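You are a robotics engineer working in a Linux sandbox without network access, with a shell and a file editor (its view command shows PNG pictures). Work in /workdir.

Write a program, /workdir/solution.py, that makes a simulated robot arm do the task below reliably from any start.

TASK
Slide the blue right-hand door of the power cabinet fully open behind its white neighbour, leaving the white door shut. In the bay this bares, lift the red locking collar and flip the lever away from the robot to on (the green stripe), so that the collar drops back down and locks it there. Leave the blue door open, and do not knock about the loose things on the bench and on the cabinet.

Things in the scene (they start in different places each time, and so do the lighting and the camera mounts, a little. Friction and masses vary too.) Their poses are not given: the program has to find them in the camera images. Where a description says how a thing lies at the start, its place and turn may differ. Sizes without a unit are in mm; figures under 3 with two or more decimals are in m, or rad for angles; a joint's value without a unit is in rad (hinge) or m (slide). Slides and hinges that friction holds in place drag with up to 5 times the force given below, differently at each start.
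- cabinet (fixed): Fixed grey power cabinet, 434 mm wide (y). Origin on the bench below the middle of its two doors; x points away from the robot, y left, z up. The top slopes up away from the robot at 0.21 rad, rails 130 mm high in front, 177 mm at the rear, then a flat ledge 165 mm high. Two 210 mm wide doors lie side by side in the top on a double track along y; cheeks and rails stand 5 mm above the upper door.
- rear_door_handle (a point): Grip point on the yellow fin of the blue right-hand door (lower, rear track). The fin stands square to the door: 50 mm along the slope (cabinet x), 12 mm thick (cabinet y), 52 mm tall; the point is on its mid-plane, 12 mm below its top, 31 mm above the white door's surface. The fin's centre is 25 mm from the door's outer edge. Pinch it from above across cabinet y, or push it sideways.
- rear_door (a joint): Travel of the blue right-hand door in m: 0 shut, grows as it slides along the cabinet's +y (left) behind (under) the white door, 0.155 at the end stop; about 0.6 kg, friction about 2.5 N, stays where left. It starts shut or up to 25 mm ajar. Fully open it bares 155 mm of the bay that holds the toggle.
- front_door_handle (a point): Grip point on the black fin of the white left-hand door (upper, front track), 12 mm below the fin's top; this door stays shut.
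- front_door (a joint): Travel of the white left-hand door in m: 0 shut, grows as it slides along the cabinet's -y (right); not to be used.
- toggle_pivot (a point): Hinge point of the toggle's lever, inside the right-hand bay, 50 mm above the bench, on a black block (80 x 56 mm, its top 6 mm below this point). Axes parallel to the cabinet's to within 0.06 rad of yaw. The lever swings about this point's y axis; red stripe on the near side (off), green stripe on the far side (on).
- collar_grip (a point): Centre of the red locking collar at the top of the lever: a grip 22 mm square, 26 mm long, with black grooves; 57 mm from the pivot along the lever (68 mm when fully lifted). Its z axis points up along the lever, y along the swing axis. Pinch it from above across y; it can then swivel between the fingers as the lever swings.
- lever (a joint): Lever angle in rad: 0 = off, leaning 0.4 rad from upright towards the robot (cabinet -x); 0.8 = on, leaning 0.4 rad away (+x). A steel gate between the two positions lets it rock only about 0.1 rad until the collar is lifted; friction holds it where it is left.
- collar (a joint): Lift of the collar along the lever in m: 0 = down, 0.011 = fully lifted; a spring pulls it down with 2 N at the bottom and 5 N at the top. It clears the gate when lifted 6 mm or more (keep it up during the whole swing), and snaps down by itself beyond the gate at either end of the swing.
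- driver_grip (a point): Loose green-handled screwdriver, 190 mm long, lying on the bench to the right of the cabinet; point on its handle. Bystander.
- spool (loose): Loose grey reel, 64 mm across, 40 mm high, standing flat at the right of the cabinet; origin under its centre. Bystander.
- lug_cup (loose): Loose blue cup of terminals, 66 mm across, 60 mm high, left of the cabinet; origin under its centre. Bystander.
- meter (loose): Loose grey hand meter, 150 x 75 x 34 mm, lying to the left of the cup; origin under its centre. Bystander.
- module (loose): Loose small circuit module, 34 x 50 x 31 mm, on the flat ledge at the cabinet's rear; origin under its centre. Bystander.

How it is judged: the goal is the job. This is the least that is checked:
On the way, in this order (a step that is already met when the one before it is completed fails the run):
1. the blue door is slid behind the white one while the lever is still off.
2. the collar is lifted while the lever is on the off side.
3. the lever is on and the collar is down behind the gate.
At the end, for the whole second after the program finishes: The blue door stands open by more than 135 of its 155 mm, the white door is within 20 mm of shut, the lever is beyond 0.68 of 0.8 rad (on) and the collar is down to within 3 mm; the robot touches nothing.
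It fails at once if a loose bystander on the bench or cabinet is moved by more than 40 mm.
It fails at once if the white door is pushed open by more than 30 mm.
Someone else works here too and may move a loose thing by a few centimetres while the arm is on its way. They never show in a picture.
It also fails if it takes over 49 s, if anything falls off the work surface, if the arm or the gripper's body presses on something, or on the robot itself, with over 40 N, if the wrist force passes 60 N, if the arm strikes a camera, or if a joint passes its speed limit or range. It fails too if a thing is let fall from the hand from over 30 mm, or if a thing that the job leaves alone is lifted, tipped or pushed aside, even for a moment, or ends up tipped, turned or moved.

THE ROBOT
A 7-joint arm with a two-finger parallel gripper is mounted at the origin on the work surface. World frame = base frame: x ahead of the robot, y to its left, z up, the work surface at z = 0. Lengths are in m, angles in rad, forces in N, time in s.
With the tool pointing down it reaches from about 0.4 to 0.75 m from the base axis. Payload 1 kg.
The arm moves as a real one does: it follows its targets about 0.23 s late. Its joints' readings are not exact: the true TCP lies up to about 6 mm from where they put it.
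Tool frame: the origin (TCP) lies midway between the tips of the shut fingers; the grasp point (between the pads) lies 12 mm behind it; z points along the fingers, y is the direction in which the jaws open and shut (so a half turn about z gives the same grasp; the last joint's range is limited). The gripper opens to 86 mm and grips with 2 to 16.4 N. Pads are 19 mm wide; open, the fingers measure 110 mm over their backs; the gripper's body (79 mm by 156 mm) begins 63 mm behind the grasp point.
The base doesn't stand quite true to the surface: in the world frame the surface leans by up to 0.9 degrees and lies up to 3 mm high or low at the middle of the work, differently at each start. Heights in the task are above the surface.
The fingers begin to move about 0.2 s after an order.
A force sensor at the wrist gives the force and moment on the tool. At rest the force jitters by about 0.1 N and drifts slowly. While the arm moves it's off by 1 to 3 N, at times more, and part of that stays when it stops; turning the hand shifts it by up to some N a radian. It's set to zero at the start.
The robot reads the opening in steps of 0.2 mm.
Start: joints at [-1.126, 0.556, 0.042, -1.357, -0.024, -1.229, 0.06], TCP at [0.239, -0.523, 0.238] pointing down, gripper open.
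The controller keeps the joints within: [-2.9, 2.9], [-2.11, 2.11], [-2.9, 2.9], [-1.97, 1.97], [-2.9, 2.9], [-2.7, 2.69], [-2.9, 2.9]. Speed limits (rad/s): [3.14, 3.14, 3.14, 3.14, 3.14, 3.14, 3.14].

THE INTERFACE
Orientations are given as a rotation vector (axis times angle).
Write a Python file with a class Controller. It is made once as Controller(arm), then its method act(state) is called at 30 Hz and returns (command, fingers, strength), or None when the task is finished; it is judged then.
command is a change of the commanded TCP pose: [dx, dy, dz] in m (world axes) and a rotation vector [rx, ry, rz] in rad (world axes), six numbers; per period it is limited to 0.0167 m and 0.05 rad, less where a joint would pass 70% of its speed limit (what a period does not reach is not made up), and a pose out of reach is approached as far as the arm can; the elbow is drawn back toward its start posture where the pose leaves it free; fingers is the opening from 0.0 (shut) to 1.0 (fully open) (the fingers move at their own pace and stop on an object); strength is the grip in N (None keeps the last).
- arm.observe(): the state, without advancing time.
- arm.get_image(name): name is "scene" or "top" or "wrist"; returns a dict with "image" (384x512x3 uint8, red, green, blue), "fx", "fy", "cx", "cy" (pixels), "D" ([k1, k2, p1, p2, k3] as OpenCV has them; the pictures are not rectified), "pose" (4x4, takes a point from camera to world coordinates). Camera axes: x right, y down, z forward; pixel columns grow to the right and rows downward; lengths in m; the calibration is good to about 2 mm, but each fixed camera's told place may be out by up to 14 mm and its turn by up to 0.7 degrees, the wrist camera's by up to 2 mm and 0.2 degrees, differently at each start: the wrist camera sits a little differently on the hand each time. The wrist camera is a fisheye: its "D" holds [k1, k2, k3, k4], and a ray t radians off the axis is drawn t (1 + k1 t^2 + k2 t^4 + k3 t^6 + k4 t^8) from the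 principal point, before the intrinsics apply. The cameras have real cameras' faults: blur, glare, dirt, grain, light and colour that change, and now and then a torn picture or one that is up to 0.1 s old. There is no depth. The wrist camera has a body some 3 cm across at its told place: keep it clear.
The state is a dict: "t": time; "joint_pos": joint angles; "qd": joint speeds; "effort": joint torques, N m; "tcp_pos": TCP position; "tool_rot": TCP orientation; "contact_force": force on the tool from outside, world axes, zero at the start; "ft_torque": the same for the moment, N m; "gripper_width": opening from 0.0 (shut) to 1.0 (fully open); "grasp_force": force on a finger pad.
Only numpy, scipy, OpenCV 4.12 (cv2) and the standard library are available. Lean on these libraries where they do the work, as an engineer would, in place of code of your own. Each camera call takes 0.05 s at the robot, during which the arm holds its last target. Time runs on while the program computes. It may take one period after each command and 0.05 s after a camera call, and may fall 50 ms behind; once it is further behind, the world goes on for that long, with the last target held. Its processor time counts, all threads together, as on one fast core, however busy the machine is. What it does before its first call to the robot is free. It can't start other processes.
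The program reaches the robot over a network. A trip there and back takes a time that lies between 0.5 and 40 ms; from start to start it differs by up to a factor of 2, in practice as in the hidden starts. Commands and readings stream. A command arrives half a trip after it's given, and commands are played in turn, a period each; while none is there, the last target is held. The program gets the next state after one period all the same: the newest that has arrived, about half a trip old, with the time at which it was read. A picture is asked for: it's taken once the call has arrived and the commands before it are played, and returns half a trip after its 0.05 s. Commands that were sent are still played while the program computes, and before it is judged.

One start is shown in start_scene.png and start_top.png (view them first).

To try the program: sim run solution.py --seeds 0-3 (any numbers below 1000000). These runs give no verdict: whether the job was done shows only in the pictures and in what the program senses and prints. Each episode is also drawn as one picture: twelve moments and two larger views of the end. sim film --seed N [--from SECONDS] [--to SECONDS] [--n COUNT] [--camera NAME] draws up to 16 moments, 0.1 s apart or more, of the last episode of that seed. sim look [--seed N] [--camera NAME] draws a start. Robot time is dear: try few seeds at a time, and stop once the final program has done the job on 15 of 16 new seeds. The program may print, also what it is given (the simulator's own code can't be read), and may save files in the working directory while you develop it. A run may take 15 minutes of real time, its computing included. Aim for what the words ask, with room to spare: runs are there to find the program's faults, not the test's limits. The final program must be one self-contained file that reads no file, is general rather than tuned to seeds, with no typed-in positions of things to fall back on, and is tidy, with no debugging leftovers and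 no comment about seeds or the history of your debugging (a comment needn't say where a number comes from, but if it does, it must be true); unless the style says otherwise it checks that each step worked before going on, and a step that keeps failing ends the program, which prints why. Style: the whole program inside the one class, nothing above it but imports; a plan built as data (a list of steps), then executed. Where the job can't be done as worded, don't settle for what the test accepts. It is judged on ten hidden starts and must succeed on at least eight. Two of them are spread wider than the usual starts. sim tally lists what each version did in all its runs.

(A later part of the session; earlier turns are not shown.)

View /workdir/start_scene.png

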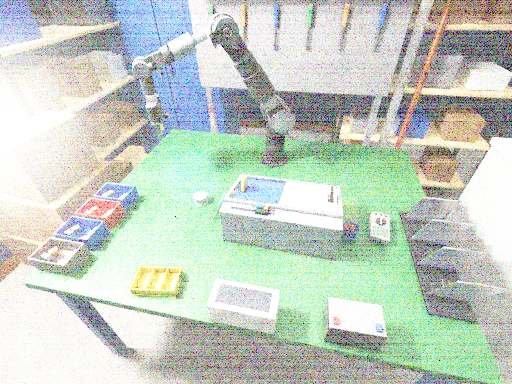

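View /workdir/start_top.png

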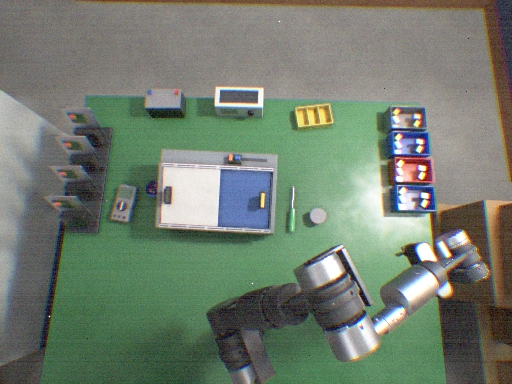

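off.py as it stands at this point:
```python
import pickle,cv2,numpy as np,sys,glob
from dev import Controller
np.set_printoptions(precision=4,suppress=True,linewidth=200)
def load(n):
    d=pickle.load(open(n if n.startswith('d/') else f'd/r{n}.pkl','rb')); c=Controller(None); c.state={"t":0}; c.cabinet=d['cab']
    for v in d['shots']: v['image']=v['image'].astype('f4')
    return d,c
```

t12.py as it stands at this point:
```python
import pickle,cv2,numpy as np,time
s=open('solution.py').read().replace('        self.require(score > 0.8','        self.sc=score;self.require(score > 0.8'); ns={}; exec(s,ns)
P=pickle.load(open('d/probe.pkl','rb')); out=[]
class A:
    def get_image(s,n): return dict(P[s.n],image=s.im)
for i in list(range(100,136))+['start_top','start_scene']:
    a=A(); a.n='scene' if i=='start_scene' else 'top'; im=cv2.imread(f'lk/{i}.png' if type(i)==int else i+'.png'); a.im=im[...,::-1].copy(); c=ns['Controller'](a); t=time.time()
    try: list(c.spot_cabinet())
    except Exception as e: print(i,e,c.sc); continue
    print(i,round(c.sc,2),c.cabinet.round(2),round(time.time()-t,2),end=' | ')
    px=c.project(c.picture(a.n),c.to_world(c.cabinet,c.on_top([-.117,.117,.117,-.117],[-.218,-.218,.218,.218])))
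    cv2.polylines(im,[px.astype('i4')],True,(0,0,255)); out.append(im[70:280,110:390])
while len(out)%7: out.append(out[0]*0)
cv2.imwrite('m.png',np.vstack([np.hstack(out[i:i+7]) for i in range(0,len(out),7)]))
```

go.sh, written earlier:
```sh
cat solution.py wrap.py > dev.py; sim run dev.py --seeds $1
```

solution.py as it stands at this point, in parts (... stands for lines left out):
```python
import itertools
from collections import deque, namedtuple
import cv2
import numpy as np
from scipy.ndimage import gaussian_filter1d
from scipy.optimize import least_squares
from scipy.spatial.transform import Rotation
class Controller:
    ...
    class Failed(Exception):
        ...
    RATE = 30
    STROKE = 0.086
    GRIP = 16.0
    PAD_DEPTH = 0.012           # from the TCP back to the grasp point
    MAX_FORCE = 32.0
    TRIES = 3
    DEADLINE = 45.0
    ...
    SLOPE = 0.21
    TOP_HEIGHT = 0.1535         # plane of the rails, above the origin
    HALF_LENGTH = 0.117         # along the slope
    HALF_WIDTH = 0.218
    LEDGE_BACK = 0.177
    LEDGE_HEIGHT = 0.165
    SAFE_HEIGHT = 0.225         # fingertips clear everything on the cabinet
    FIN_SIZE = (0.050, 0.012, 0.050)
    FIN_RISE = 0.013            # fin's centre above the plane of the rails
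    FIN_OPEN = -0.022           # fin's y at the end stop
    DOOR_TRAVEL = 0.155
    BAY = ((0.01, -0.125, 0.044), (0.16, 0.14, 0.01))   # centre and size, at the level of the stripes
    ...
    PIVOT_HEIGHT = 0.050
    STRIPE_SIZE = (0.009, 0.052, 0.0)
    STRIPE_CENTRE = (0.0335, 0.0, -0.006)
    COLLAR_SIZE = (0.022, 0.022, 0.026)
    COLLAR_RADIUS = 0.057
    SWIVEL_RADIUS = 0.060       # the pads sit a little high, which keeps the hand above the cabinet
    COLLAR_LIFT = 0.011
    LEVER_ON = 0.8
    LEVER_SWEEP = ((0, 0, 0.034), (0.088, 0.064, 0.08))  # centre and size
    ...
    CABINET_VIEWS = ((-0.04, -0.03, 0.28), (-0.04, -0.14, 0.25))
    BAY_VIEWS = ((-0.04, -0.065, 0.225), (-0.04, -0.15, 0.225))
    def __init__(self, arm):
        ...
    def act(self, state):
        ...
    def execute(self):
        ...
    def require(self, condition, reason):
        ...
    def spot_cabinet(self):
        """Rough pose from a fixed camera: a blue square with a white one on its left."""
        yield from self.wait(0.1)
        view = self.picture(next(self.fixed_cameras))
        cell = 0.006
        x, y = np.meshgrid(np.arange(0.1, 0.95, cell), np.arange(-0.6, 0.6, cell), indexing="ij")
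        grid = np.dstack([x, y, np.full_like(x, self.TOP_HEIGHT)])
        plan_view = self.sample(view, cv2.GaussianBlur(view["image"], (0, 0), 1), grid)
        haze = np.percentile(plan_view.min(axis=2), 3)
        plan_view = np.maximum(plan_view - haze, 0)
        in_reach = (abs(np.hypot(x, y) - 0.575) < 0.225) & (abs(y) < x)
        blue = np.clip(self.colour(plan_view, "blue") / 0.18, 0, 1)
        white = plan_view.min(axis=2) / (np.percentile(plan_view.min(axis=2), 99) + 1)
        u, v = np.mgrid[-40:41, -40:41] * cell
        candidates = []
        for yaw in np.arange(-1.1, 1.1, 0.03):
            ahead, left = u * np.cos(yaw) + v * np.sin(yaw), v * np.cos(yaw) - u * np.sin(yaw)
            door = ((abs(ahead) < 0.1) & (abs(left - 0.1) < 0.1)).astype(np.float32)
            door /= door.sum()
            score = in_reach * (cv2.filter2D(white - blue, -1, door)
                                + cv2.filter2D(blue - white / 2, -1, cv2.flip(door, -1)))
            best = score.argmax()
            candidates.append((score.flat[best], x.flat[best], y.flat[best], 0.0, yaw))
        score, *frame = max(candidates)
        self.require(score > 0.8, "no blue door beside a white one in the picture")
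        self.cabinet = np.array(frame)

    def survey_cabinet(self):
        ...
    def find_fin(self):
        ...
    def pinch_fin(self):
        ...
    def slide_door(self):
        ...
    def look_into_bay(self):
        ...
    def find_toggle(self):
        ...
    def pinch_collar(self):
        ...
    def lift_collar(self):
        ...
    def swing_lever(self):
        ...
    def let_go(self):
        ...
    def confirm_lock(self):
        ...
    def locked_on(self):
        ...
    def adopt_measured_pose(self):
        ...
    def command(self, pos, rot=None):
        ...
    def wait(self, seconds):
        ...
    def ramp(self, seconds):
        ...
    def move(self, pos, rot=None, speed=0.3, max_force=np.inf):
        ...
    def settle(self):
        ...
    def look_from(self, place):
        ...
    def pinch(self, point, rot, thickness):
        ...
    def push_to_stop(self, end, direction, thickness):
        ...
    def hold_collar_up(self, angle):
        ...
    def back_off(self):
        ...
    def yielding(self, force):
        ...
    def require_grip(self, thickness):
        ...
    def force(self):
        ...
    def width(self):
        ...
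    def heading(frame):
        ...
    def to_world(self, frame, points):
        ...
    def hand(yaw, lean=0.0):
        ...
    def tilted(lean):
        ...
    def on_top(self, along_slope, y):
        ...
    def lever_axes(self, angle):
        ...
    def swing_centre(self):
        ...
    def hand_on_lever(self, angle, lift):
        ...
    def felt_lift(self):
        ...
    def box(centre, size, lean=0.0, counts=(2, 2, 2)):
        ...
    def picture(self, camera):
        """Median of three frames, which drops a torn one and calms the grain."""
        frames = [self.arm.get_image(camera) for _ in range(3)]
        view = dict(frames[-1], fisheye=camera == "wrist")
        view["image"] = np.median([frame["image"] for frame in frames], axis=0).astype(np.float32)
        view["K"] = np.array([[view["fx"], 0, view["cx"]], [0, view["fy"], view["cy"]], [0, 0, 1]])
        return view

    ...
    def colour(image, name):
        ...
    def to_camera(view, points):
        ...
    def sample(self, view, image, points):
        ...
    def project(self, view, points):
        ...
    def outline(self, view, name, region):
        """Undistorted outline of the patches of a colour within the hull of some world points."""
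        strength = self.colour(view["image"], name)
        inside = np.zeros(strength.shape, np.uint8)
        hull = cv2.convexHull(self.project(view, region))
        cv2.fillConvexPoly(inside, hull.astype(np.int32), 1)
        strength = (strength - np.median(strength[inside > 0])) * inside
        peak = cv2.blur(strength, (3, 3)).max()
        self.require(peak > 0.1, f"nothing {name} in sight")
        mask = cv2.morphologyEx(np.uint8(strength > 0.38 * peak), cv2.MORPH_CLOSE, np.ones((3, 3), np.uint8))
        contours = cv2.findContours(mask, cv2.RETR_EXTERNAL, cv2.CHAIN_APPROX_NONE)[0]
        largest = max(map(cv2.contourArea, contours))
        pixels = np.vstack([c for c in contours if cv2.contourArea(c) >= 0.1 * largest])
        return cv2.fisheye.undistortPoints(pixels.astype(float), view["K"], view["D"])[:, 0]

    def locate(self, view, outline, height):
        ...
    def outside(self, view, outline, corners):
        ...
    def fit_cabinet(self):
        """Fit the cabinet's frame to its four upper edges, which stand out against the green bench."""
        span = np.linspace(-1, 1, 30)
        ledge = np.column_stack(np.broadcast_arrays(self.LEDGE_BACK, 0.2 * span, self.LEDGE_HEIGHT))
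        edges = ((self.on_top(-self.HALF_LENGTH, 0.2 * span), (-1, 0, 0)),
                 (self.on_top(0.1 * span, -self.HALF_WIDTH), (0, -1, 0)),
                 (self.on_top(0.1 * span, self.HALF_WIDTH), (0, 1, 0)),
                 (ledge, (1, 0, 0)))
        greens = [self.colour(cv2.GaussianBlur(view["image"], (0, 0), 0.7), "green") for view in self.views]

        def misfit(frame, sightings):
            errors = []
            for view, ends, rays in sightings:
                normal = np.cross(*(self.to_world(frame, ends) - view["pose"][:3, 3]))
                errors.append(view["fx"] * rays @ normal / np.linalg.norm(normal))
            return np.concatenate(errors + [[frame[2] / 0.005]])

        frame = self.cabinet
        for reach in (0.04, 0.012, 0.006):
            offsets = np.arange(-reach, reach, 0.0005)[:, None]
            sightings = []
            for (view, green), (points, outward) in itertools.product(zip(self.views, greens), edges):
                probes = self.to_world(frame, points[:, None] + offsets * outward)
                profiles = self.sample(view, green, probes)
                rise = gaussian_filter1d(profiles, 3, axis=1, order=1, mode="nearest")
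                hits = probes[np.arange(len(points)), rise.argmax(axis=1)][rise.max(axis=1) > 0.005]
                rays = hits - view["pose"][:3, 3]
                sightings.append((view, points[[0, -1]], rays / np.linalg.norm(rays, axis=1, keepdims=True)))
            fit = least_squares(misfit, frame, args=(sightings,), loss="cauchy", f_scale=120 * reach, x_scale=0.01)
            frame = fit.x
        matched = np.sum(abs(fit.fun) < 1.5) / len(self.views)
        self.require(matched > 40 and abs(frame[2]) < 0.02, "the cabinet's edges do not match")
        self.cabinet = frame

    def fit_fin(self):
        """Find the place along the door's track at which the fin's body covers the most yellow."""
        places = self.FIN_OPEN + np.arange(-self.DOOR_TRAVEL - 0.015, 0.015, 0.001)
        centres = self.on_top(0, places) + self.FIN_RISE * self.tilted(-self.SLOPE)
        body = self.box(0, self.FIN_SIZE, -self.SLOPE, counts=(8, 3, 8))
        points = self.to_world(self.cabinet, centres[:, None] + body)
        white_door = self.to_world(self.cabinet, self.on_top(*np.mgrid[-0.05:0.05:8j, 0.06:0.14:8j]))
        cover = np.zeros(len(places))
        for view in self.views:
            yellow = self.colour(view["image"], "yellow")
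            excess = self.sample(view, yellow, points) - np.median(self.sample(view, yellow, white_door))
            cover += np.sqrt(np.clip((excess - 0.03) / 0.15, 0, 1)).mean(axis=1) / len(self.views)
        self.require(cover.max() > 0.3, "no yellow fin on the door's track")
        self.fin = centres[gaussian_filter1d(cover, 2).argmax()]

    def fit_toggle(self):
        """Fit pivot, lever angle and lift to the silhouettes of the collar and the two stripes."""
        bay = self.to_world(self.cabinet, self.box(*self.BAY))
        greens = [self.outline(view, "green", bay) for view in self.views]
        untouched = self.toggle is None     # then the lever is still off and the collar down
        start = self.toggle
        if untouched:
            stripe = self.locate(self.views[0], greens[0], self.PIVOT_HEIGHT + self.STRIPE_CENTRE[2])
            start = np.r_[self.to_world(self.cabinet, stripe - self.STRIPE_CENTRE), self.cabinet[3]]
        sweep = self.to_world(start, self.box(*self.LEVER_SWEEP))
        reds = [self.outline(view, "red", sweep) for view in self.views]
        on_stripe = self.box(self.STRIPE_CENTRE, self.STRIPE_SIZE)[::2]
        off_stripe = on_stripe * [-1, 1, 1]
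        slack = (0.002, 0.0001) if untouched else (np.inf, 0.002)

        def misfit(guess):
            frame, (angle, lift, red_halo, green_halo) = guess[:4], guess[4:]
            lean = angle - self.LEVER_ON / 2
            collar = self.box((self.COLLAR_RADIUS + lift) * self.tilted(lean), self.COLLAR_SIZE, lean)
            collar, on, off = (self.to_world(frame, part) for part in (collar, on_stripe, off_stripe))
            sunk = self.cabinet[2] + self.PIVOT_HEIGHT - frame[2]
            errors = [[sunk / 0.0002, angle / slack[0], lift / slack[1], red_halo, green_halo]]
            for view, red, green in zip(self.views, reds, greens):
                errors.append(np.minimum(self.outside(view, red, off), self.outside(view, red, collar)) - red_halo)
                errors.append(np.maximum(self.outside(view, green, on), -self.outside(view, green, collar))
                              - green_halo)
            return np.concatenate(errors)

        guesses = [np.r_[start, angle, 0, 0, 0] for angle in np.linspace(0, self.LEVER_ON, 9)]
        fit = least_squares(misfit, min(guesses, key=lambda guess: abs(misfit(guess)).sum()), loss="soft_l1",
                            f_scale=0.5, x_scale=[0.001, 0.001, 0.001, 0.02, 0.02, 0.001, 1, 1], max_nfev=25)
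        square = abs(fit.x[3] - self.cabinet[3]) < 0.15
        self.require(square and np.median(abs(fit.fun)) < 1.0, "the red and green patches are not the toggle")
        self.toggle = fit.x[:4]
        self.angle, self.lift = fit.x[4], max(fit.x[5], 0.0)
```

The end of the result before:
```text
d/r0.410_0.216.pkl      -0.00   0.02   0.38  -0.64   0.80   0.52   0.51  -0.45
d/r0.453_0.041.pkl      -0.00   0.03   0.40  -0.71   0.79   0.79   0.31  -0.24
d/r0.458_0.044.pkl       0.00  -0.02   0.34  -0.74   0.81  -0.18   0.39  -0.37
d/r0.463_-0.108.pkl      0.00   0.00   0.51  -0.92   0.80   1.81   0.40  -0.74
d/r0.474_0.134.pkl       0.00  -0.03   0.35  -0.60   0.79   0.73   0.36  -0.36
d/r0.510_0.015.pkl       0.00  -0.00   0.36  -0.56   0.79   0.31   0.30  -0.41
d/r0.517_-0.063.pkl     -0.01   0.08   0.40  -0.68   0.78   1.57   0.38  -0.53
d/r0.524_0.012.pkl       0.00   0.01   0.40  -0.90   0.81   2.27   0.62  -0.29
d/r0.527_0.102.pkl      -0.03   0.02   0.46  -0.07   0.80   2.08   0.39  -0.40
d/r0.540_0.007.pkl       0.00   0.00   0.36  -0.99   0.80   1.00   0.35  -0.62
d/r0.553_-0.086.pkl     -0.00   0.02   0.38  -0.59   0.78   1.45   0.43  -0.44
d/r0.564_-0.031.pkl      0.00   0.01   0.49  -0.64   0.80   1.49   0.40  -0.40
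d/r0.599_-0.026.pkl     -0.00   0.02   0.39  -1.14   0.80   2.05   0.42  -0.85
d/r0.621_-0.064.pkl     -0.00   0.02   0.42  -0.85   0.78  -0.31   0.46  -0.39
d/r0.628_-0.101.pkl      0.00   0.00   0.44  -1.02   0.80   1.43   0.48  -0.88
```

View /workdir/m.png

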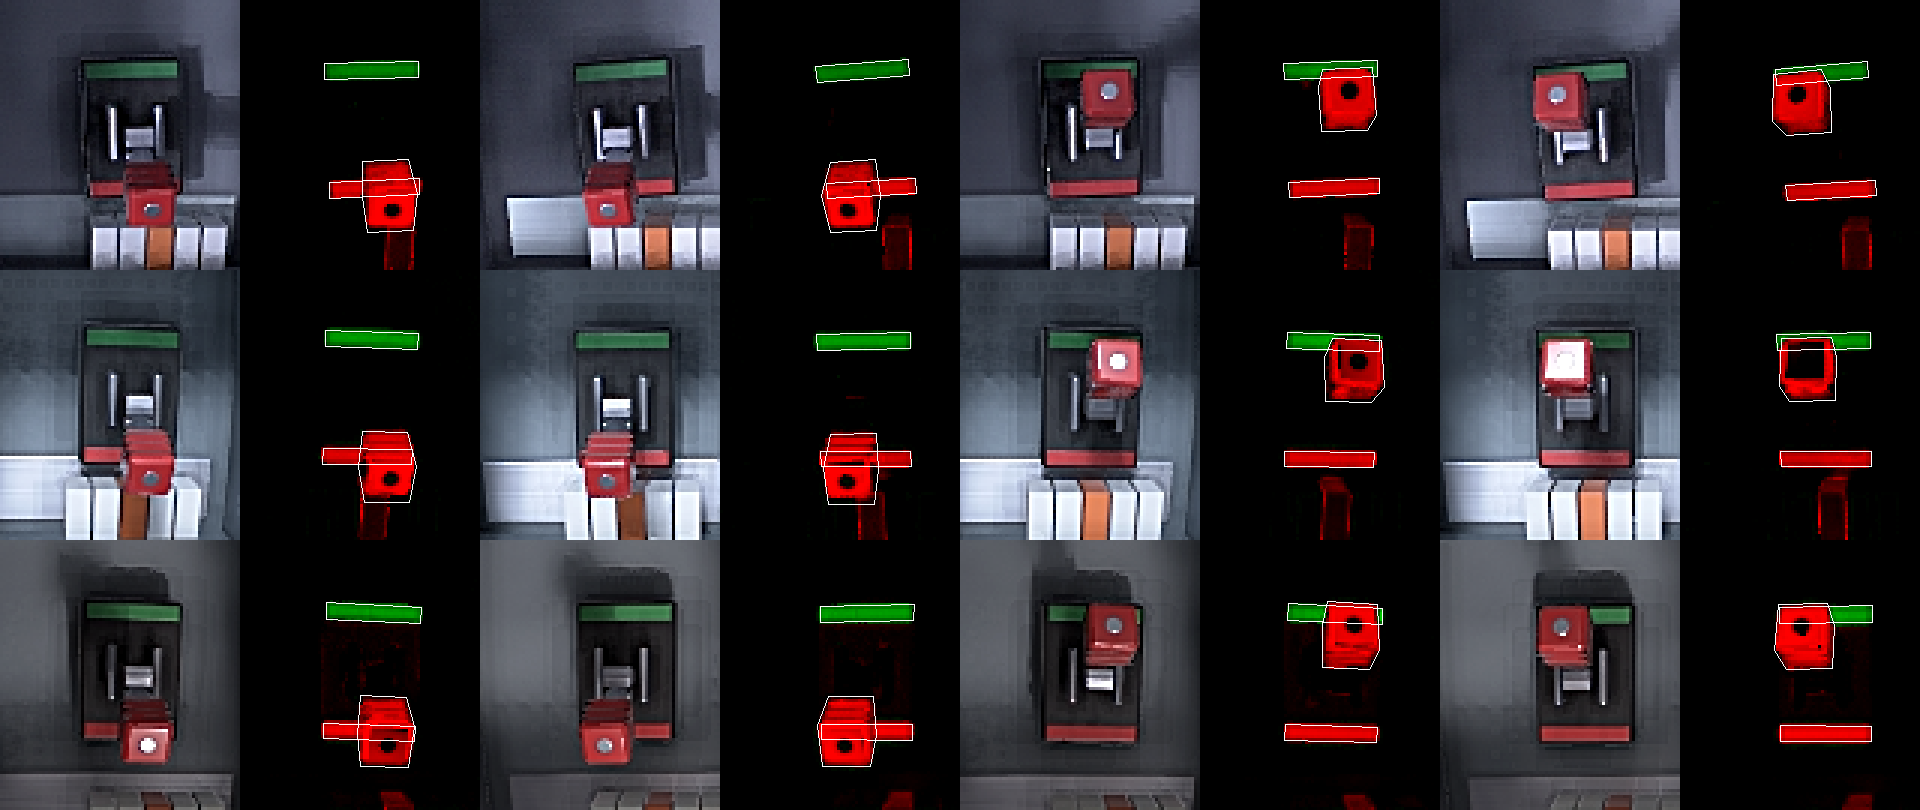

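```bash
cd /workdir; sed -i 's/self.angle, self.lift = fit.x\[4\], max(fit.x\[5\], 0.0)/self.angle, self.lift = np.clip(fit.x[4:6], 0, (self.LEVER_ON, self.COLLAR_LIFT))/' solution.py; tail -2 solution.py; sim run solution.py --seeds 2000-2007
```

```text
        self.toggle = fit.x[:4]
        self.angle, self.lift = np.clip(fit.x[4:6], 0, (self.LEVER_ON, self.COLLAR_LIFT))
seed 2000: ran (30.88 s, 0.25 s of it while the program computed)
  peaks (forces smoothed over 0.04 s; joint_speed as a share of its limit): {'wrist_N': 13.42, 'joint_speed': 0.23}
  printed:
    Done: the blue door is open and the lever is locked on.
seed 2001: ran (31.47 s, 0.24 s of it while the program computed)
  peaks (forces smoothed over 0.04 s; joint_speed as a share of its limit): {'wrist_N': 14.87, 'joint_speed': 0.18}
  printed:
    Done: the blue door is open and the lever is locked on.
seed 2002: ran (31.53 s, 0.23 s of it while the program computed)
  peaks (forces smoothed over 0.04 s; joint_speed as a share of its limit): {'wrist_N': 13.88, 'joint_speed': 0.2}
  printed:
    Done: the blue door is open and the lever is locked on.
seed 2003: ran (31.42 s, 0.23 s of it while the program computed)
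  peaks (forces smoothed over 0.04 s; joint_speed as a share of its limit): {'wrist_N': 12.75, 'joint_speed': 0.2}
  printed:
    Done: the blue door is open and the lever is locked on.
seed 2004: ran (31.29 s, 0.18 s of it while the program computed)
  peaks (forces smoothed over 0.04 s; joint_speed as a share of its limit): {'wrist_N': 17.62, 'joint_speed': 0.18}
  printed:
    Done: the blue door is open and the lever is locked on.
seed 2005: ran (30.67 s, 0.17 s of it while the program computed)
  peaks (forces smoothed over 0.04 s; joint_speed as a share of its limit): {'wrist_N': 15.01, 'joint_speed': 0.22}
  printed:
    Done: the blue door is open and the lever is locked on.
seed 2006: ran (25.59 s, 0.33 s of it while the program computed)
  peaks (forces smoothed over 0.04 s; joint_speed as a share of its limit): {'wrist_N': 11.84, 'joint_speed': 0.15}
  printed:
    Could not find the toggle: the red and green patches are not the toggle.
    Could not find the toggle: the red and green patches are not the toggle.
    Could not find the toggle: the red and green patches are not the toggle.
    Giving up.
seed 2007: ran (32.77 s, 0.22 s of it while the program computed)
  peaks (forces smoothed over 0.04 s; joint_speed as a share of its limit): {'wrist_N': 15.27, 'joint_speed': 0.2}
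  printed:
    Done: the blue door is open and the lever is locked on.
seed 2000 drawn, picture: /workdir/pics/film_33_2000.png
seed 2001 drawn, picture: /workdir/pics/film_33_2001.png
seed 2002 drawn, picture: /workdir/pics/film_33_2002.png
seed 2003 drawn, picture: /workdir/pics/film_33_2003.png
seed 2004 drawn, picture: /workdir/pics/film_33_2004.png
seed 2005 drawn, picture: /workdir/pics/film_33_2005.png
seed 2006 drawn, picture: /workdir/pics/film_33_2006.png
seed 2007 drawn, picture: /workdir/pics/film_33_2007.png
8 run
```

```bash
cd /workdir; sh go.sh 2006; f=$(ls -t d/r*.pkl | head -1); cat > t14.py <<'E'
from off import *
d,c=load(sys.argv[1]); r=[]
for v in [v for v in d['shots'] if v['step'].startswith('look')][:2]:
    p=c.project(v,c.to_world(c.cabinet,np.array([[0,-.125,.06]])))[0].astype(int)-70
    im=v['image'][p[1]:p[1]+140,p[0]:p[0]+140]
    r.append(np.hstack([im[...,::-1],np.dstack([np.clip(c.colour(im,'green')*500+60,0,255)]*3),np.dstack([np.clip(c.colour(im,'red')*500+60,0,255)]*3)]))
cv2.imwrite('m.png',cv2.resize(np.vstack(r).astype('u1'),None,fx=4,fy=4,interpolation=0))
E
python3 t14.py $f
```

View /workdir/m.png

```text
seed 2006: ran (25.47 s, 0.22 s of it while the program computed)
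  peaks (forces smoothed over 0.04 s; joint_speed as a share of its limit): {'wrist_N': 11.84, 'joint_speed': 0.15}
  printed:
    4.7 cab [ 0.5022  0.1326 -0.0075  0.3   ] [-0.0298  0.0066 -0.0075 -0.01  ] n 112 med 0.19 in 0.93
    6.5 cab [ 0.5022  0.1329 -0.0072  0.3005] [0.0001 0.0003 0.0003 0.0006] n 218 med 0.26 in 0.94
    6.8 fin [-0.0027 -0.153   0.1662] cover 0.90
    16.6 fin [-0.0027 -0.017   0.1662] cover 0.86
    16.8 tog [-0.0151 -0.1212  0.0342] -0.126 [ 0.2008 -0.      0.4665  8.8467] n 707 med 3.24 in 0.31
    Could not find the toggle: the red and green patches are not the toggle.
    20.1 fin [-0.0027 -0.017   0.1662] cover 0.86
    20.4 tog [-0.0187 -0.1191  0.0499] -0.422 [ 0.3356 -0.      0.3165  9.2889] n 656 med 2.47 in 0.37
    Could not find the toggle: the red and green patches are not the toggle.
    23.5 fin [-0.0027 -0.017   0.1662] cover 0.86
    23.8 tog [-0.0152 -0.1519  0.0374] 0.38 [-0.0002  0.     14.9705 13.1946] n 811 med 5.09 in 0.16
    Could not find the toggle: the red and green patches are not the toggle.
    Giving up.
    file 0.502_0.133 q4 -1.66 {'survey the cabinet': 4.5, 'pinch the fin': 5.4, 'slide the door': 10.6, 'let go of the fin': 12.1}
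seed 2006 drawn, picture: /workdir/pics/film_34_2006.png
1 run
```

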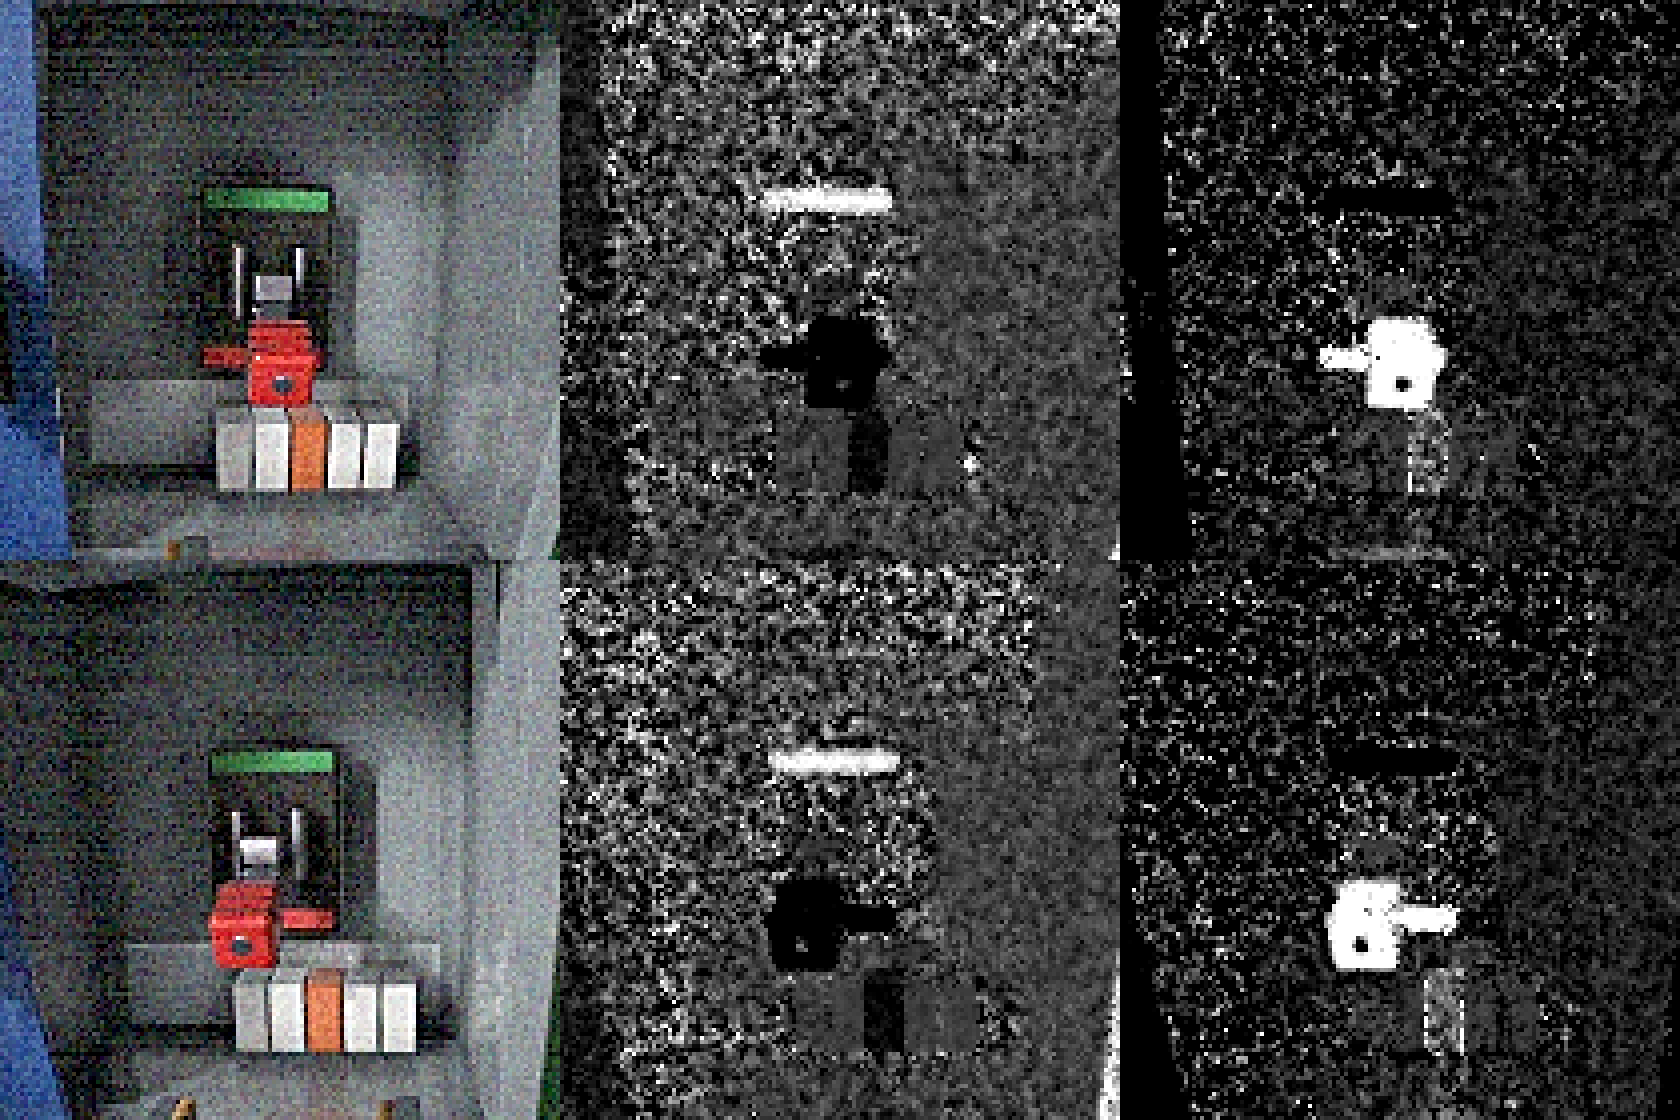

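```bash
cd /workdir; cp solution.py v1.py; python3 - <<'E'
s=open('solution.py').read()
def rep(a,b):
    global s
    assert s.count(a)==1,a
    s=s.replace(a,b)
rep('''        """Median of three frames, which drops a torn one and calms the grain."""
        frames = [self.arm.get_image(camera) for _ in range(3)]''','''        """Trimmed mean of several frames, which drops a torn one, smoothed to calm the grain."""
        frames = [self.arm.get_image(camera) for _ in range(5)]
        stack = np.sort([frame["image"] for frame in frames], axis=0)''')
rep('''np.median([frame["image"] for frame in frames], axis=0).astype(np.float32)''','''cv2.GaussianBlur(stack[1:-1].mean(axis=0, dtype=np.float32), (0, 0), 0.8)''')
rep('self.sample(view, cv2.GaussianBlur(view["image"], (0, 0), 1), grid)','self.sample(view, view["image"], grid)')
rep('self.colour(cv2.GaussianBlur(view["image"], (0, 0), 0.7), "green")','self.colour(view["image"], "green")')
rep('b) + 20)','b) + 40)')
rep('peak > 0.1,','peak > 0.06,')
rep('''        mask = cv2.morphologyEx(np.uint8(strength > 0.38 * peak), cv2.MORPH_CLOSE, np.ones((3, 3), np.uint8))
''','''        mask = cv2.medianBlur(np.uint8(strength > 0.42 * peak), 3)
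        mask = cv2.morphologyEx(mask, cv2.MORPH_CLOSE, np.ones((3, 3), np.uint8))
''')
rep('''        largest = max(map(cv2.contourArea, contours))
        pixels = np.vstack([c for c in contours if cv2.contourArea(c) >= 0.1 * largest])''','''        largest = max(map(cv2.contourArea, contours), default=0)
        self.require(largest > 10, f"only specks of {name} in sight")
        pixels = np.vstack([c for c in contours if cv2.contourArea(c) >= 0.15 * largest])''')
rep('"blue") / 0.18','"blue") / 0.16')
open('solution.py','w').write(s)
E
cat > stress.py <<'E'
import numpy as np,pickle,glob,sys,cv2
from multiprocessing import Pool
cv2.setNumThreads(1)
ns={}; exec(open('solution.py').read(),ns); rng=np.random.default_rng(0)
def noise(i,s): return i+cv2.GaussianBlur(rng.normal(0,s*1.8,i.shape),(0,0),.6)
M=dict(plain=lambda i:i,grain=lambda i:noise(i,8),dim=lambda i:noise(i*.5,3),haze=lambda i:noise(i*.65+80,2),blur=lambda i:cv2.GaussianBlur(i,(0,0),1.2),
 warm=lambda i:i*[1.1,1,.85],cold=lambda i:i*[.88,1,1.12],green=lambda i:i*[.93,1.05,.93],bright=lambda i:i*1.5)
def run(f):
    d=pickle.load(open(f,'rb')); out={}
    S=[v for v in d['shots'] if v['fisheye']]
    if not any(v['step'].startswith('look at') for v in S) and '0.502_0.133' not in f: return f,None
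    for k,m in M.items():
        V=[dict(v,image=cv2.GaussianBlur(np.clip(m(v['image'].astype('f4')),0,255).astype('f4'),(0,0),.8)) for v in S[:4]+S[-2:]]
        c=ns['Controller'](None); c.cabinet=d['cab']+np.r_[rng.uniform(-.028,.028,2),-d['cab'][2],rng.uniform(-.05,.05)]; r=[]
        try:
            c.views=V[:1]; c.fit_cabinet(); c.views=V[:2]; c.fit_cabinet(); r.append(np.linalg.norm((c.cabinet-d['cab'])[:3])*1e3)
            c.fit_fin(); r.append(c.fin[1]*1e3); c.views=V[2:4]; c.fit_fin(); r.append(c.fin[1]*1e3)
            c.fit_toggle(); r+=[*(c.toggle[:3]*1e3),c.angle]; c.views=V[4:]; c.fit_toggle(); r+=[c.angle,c.lift*1e3]
            out[k]=np.array(r)
        except Exception as e: out[k]=f'{len(r)} {e!r}'
    return f,out
with Pool(4) as p: R=[x for x in p.map(run,sorted(glob.glob('d/r*.pkl'))) if x[1]]
for k in M:
    A=[]
    for f,o in R:
        if isinstance(o[k],str) or isinstance(o['plain'],str): print('   FAIL',k,f,o[k]); continue
        a,b=o[k],o['plain']; A.append([a[0],abs(a[1]-b[1]),a[2],np.linalg.norm(a[3:6]-b[3:6]),a[6],a[7] if a[7]>.3 else .8,a[8] if a[7]>.3 else 0])
    A=np.array(A); print(k.ljust(7),'cab %.1f fin %.1f open %.0f..%.0f tog %.1f off %.2f on %.2f lift %.1f'%(A[:,0].max(),A[:,1].max(),A[:,2].min(),A[:,2].max(),A[:,3].max(),A[:,4].max(),A[:,5].min(),A[:,6].max()))
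E
OMP_NUM_THREADS=1 OPENBLAS_NUM_THREADS=1 python3 stress.py; python3 t12.py | tr '|' '\n' | sort -k2 -n | head -5
```

```text
plain   cab 0.1 fin 0.0 open -21..-16 tog 0.0 off 0.00 on 0.77 lift 3.2
grain   cab 0.7 fin 1.0 open -20..-15 tog 0.7 off 0.00 on 0.78 lift 3.4
dim     cab 0.6 fin 0.0 open -20..-14 tog 0.6 off 0.00 on 0.77 lift 3.9
haze    cab 1.5 fin 1.0 open -20..-12 tog 1.1 off 0.00 on 0.77 lift 4.1
blur    cab 1.1 fin 1.0 open -21..-15 tog 0.7 off 0.00 on 0.77 lift 3.7
   FAIL warm d/r0.540_0.007.pkl 2 Failed("no yellow fin on the door's track")
warm    cab 0.3 fin 1.0 open -20..-13 tog 0.3 off 0.01 on 0.77 lift 2.9
cold    cab 0.3 fin 1.0 open -22..-16 tog 0.3 off 0.00 on 0.77 lift 3.2
green   cab 0.6 fin 1.0 open -21..-16 tog 0.5 off 0.00 on 0.77 lift 3.0
   FAIL bright d/r0.540_0.007.pkl 2 Failed("no yellow fin on the door's track")
bright  cab 0.3 fin 1.0 open -22..-16 tog 0.4 off 0.00 on 0.78 lift 2.8
 
 start_scene 1.09 [0.51 0.11 0.   0.04] 0.29 
 116 1.2 [0.48 0.02 0.   0.28] 0.31 
 118 1.25 [ 0.57 -0.04  0.   -0.5 ] 0.3 
 115 1.38 [ 0.56  0.08  0.   -0.05] 0.28
```

```bash
cd /workdir; sed -i 's/(excess - 0.03) \/ 0.15/(excess - 0.02) \/ 0.15/; s/cover.max() > 0.3/cover.max() > 0.2/' solution.py; OMP_NUM_THREADS=1 OPENBLAS_NUM_THREADS=1 python3 stress.py; awk 'length>120' solution.py; md5sum solution.py; sim run solution.py --seeds 2006,3000-3006 | grep -v printed
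```

```text
plain   cab 0.1 fin 0.0 open -21..-16 tog 0.0 off 0.00 on 0.77 lift 3.2
grain   cab 0.7 fin 1.0 open -20..-15 tog 0.7 off 0.00 on 0.78 lift 3.4
dim     cab 0.6 fin 1.0 open -20..-14 tog 0.6 off 0.00 on 0.77 lift 3.9
haze    cab 1.5 fin 1.0 open -20..-13 tog 1.1 off 0.00 on 0.77 lift 4.1
blur    cab 1.1 fin 1.0 open -21..-15 tog 0.7 off 0.00 on 0.77 lift 3.7
warm    cab 0.3 fin 1.0 open -20..-9 tog 0.3 off 0.01 on 0.77 lift 2.9
cold    cab 0.3 fin 1.0 open -22..-16 tog 0.3 off 0.00 on 0.77 lift 3.2
green   cab 0.6 fin 1.0 open -21..-16 tog 0.5 off 0.00 on 0.77 lift 3.0
bright  cab 0.3 fin 1.0 open -22..-14 tog 0.4 off 0.00 on 0.78 lift 2.8
cd3adb845b75e34b278d4ec4936c76a4  solution.py
seed 2006: ran (32.64 s, 0.23 s of it while the program computed)
  peaks (forces smoothed over 0.04 s; joint_speed as a share of its limit): {'wrist_N': 20.92, 'joint_speed': 0.15}
    Done: the blue door is open and the lever is locked on.
seed 3000: ran (31.8 s, 0.28 s of it while the program computed)
  peaks (forces smoothed over 0.04 s; joint_speed as a share of its limit): {'wrist_N': 13.84, 'joint_speed': 0.2}
    Done: the blue door is open and the lever is locked on.
seed 3001: ran (31.26 s, 0.23 s of it while the program computed)
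  peaks (forces smoothed over 0.04 s; joint_speed as a share of its limit): {'wrist_N': 15.93, 'joint_speed': 0.21}
    Done: the blue door is open and the lever is locked on.
seed 3002: ran (32.32 s, 0.26 s of it while the program computed)
  peaks (forces smoothed over 0.04 s; joint_speed as a share of its limit): {'wrist_N': 11.79, 'joint_speed': 0.25}
    Done: the blue door is open and the lever is locked on.
seed 3003: ran (33.02 s, 0.2 s of it while the program computed)
  peaks (forces smoothed over 0.04 s; joint_speed as a share of its limit): {'wrist_N': 16.09, 'joint_speed': 0.26}
    Done: the blue door is open and the lever is locked on.
seed 3004: ran (33.64 s, 0.22 s of it while the program computed)
  peaks (forces smoothed over 0.04 s; joint_speed as a share of its limit): {'wrist_N': 14.59, 'joint_speed': 0.27}
    Done: the blue door is open and the lever is locked on.
seed 3005: ran (31.98 s, 0.23 s of it while the program computed)
  peaks (forces smoothed over 0.04 s; joint_speed as a share of its limit): {'wrist_N': 13.36, 'joint_speed': 0.27}
    Done: the blue door is open and the lever is locked on.
seed 3006: ran (32.14 s, 0.26 s of it while the program computed)
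  peaks (forces smoothed over 0.04 s; joint_speed as a share of its limit): {'wrist_N': 11.6, 'joint_speed': 0.26}
    Done: the blue door is open and the lever is locked on.
seed 2006 drawn, picture: /workdir/pics/film_42_2006.png
seed 3000 drawn, picture: /workdir/pics/film_42_3000.png
seed 3001 drawn, picture: /workdir/pics/film_42_3001.png
seed 3002 drawn, picture: /workdir/pics/film_42_3002.png
seed 3003 drawn, picture: /workdir/pics/film_42_3003.png
seed 3004 drawn, picture: /workdir/pics/film_42_3004.png
seed 3005 drawn, picture: /workdir/pics/film_42_3005.png
seed 3006 drawn, picture: /workdir/pics/film_42_3006.png
8 run
```

```bash
cd /workdir; sim run solution.py --seeds 3007-3015 | grep -v printed; sim tally solution.py
```

View /workdir/pics/film_42_3004.png

```text
seed 3007: ran (32.36 s, 0.2 s of it while the program computed)
  peaks (forces smoothed over 0.04 s; joint_speed as a share of its limit): {'wrist_N': 11.94, 'joint_speed': 0.26}
    Done: the blue door is open and the lever is locked on.
seed 3008: ran (32.94 s, 0.2 s of it while the program computed)
  peaks (forces smoothed over 0.04 s; joint_speed as a share of its limit): {'wrist_N': 15.51, 'joint_speed': 0.15}
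    Done: the blue door is open and the lever is locked on.
seed 3009: ran (31.45 s, 0.21 s of it while the program computed)
  peaks (forces smoothed over 0.04 s; joint_speed as a share of its limit): {'wrist_N': 14.99, 'joint_speed': 0.23}
    Done: the blue door is open and the lever is locked on.
seed 3010: ran (31.28 s, 0.23 s of it while the program computed)
  peaks (forces smoothed over 0.04 s; joint_speed as a share of its limit): {'wrist_N': 11.52, 'joint_speed': 0.24}
    Done: the blue door is open and the lever is locked on.
seed 3011: ran (31.6 s, 0.24 s of it while the program computed)
  peaks (forces smoothed over 0.04 s; joint_speed as a share of its limit): {'wrist_N': 16.15, 'joint_speed': 0.22}
    Done: the blue door is open and the lever is locked on.
seed 3012: ran (31.65 s, 0.23 s of it while the program computed)
  peaks (forces smoothed over 0.04 s; joint_speed as a share of its limit): {'wrist_N': 18.32, 'joint_speed': 0.22}
    Done: the blue door is open and the lever is locked on.
seed 3013: ran (30.9 s, 0.23 s of it while the program computed)
  peaks (forces smoothed over 0.04 s; joint_speed as a share of its limit): {'wrist_N': 14.75, 'joint_speed': 0.19}
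    Done: the blue door is open and the lever is locked on.
seed 3014: ran (31.94 s, 0.23 s of it while the program computed)
  peaks (forces smoothed over 0.04 s; joint_speed as a share of its limit): {'wrist_N': 15.31, 'joint_speed': 0.22}
    Done: the blue door is open and the lever is locked on.
seed 3015: ran (32.22 s, 0.23 s of it while the program computed)
  peaks (forces smoothed over 0.04 s; joint_speed as a share of its limit): {'wrist_N': 11.97, 'joint_speed': 0.23}
    Done: the blue door is open and the lever is locked on.
seed 3007 drawn, picture: /workdir/pics/film_51_3007.png
seed 3008 drawn, picture: /workdir/pics/film_51_3008.png
seed 3009 drawn, picture: /workdir/pics/film_51_3009.png
seed 3010 drawn, picture: /workdir/pics/film_51_3010.png
seed 3011 drawn, picture: /workdir/pics/film_51_3011.png
seed 3012 drawn, picture: /workdir/pics/film_51_3012.png
seed 3013 drawn, picture: /workdir/pics/film_51_3013.png
seed 3014 drawn, picture: /workdir/pics/film_51_3014.png
seed 3015 drawn, picture: /workdir/pics/film_51_3015.png
9 run
version 1, probe.py: 1 runs, on seeds 0; peak wrist force 2 N, highest fall 0 mm, largest shift of a thing to be left alone 0 mm
version 2, ex1.py: 2 runs, on seeds 0,2; peak wrist force 2 N, highest fall 0 mm, largest shift of a thing to be left alone 0 mm
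version 3, ex2.py: 2 runs, on seeds 0,2; peak wrist force 14 N, highest fall 0 mm, largest shift of a thing to be left alone 0 mm
version 4, dev.py: 2 runs, on seeds 0,2; peak wrist force 13 N, highest fall 0 mm, largest shift of a thing to be left alone 0 mm
version 5, dev.py: 2 runs, on seeds 0,2; peak wrist force 26 N, highest fall 0 mm, largest shift of a thing to be left alone 0 mm
version 6, dev.py: 4 runs, on seeds 0-1,3-4; peak wrist force 20 N, highest fall 0 mm, largest shift of a thing to be left alone 0 mm
version 7, dev.py: 5 runs, on seeds 1,5-8; peak wrist force 18 N, highest fall 0 mm, largest shift of a thing to be left alone 0 mm
version 8, dev.py: 6 runs, on seeds 113,115-116,118,125,129; peak wrist force 15 N, highest fall 0 mm, largest shift of a thing to be left alone 0 mm
version 9, slip.py: 1 runs, on seeds 115; peak wrist force 12 N, highest fall 0 mm, largest shift of a thing to be left alone 0 mm
version 10, solution.py: 8 runs, on seeds 2000-2007; peak wrist force 18 N, highest fall 0 mm, largest shift of a thing to be left alone 0 mm
version 11, dev.py: 1 runs, on seeds 2006; peak wrist force 12 N, highest fall 0 mm, largest shift of a thing to be left alone 0 mm
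version 12, solution.py as it stands: 17 runs, on seeds 2006,3000-3015; peak wrist force 21 N, highest fall 0 mm, largest shift of a thing to be left alone 0 mm
```

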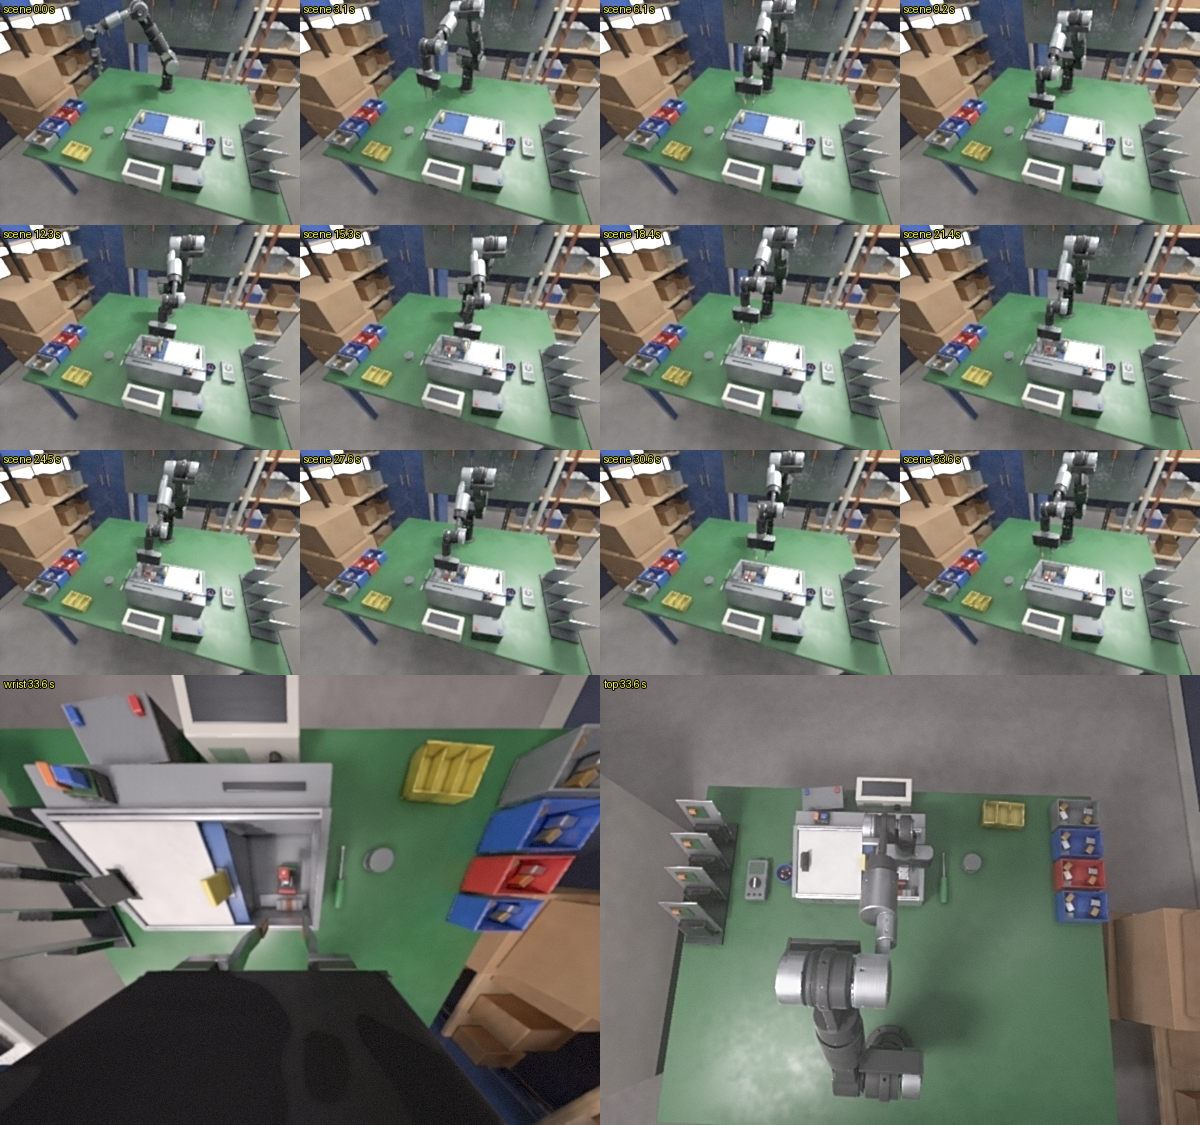

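```bash
cd /workdir; python3 -c "
import cv2,numpy as np,glob
ims=[cv2.resize(cv2.imread(glob.glob(f'pics/film_*_{i}.png')[0])[760:960,30:370],None,fx=1.4,fy=1.4,interpolation=cv2.INTER_CUBIC) for i in range(3000,3016)]
cv2.imwrite('m.png',np.vstack([np.hstack(ims[i:i+4]) for i in range(0,16,4)]))"; md5sum solution.py; grep -nE 'seed|open\(|pickle|debug' solution.py
```

View /workdir/m.png

```text
cd3adb845b75e34b278d4ec4936c76a4  solution.py
```

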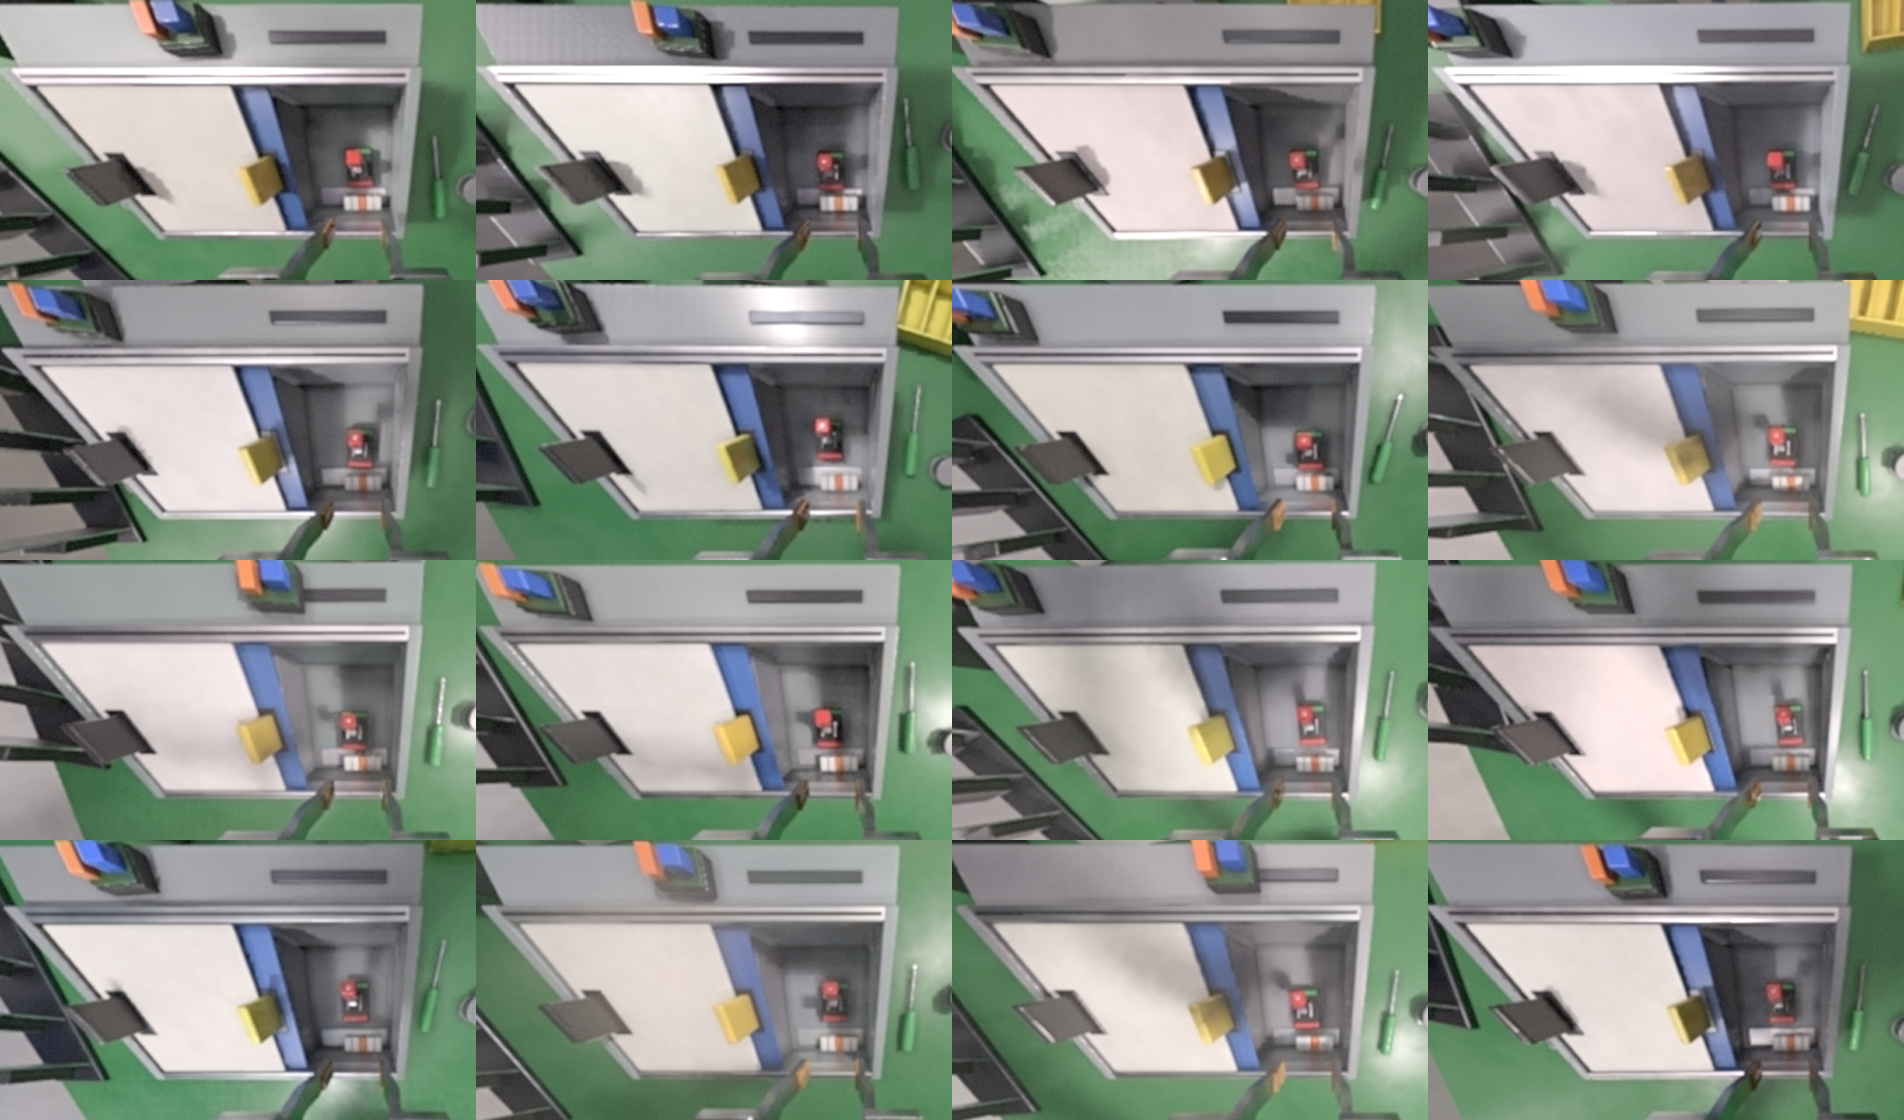

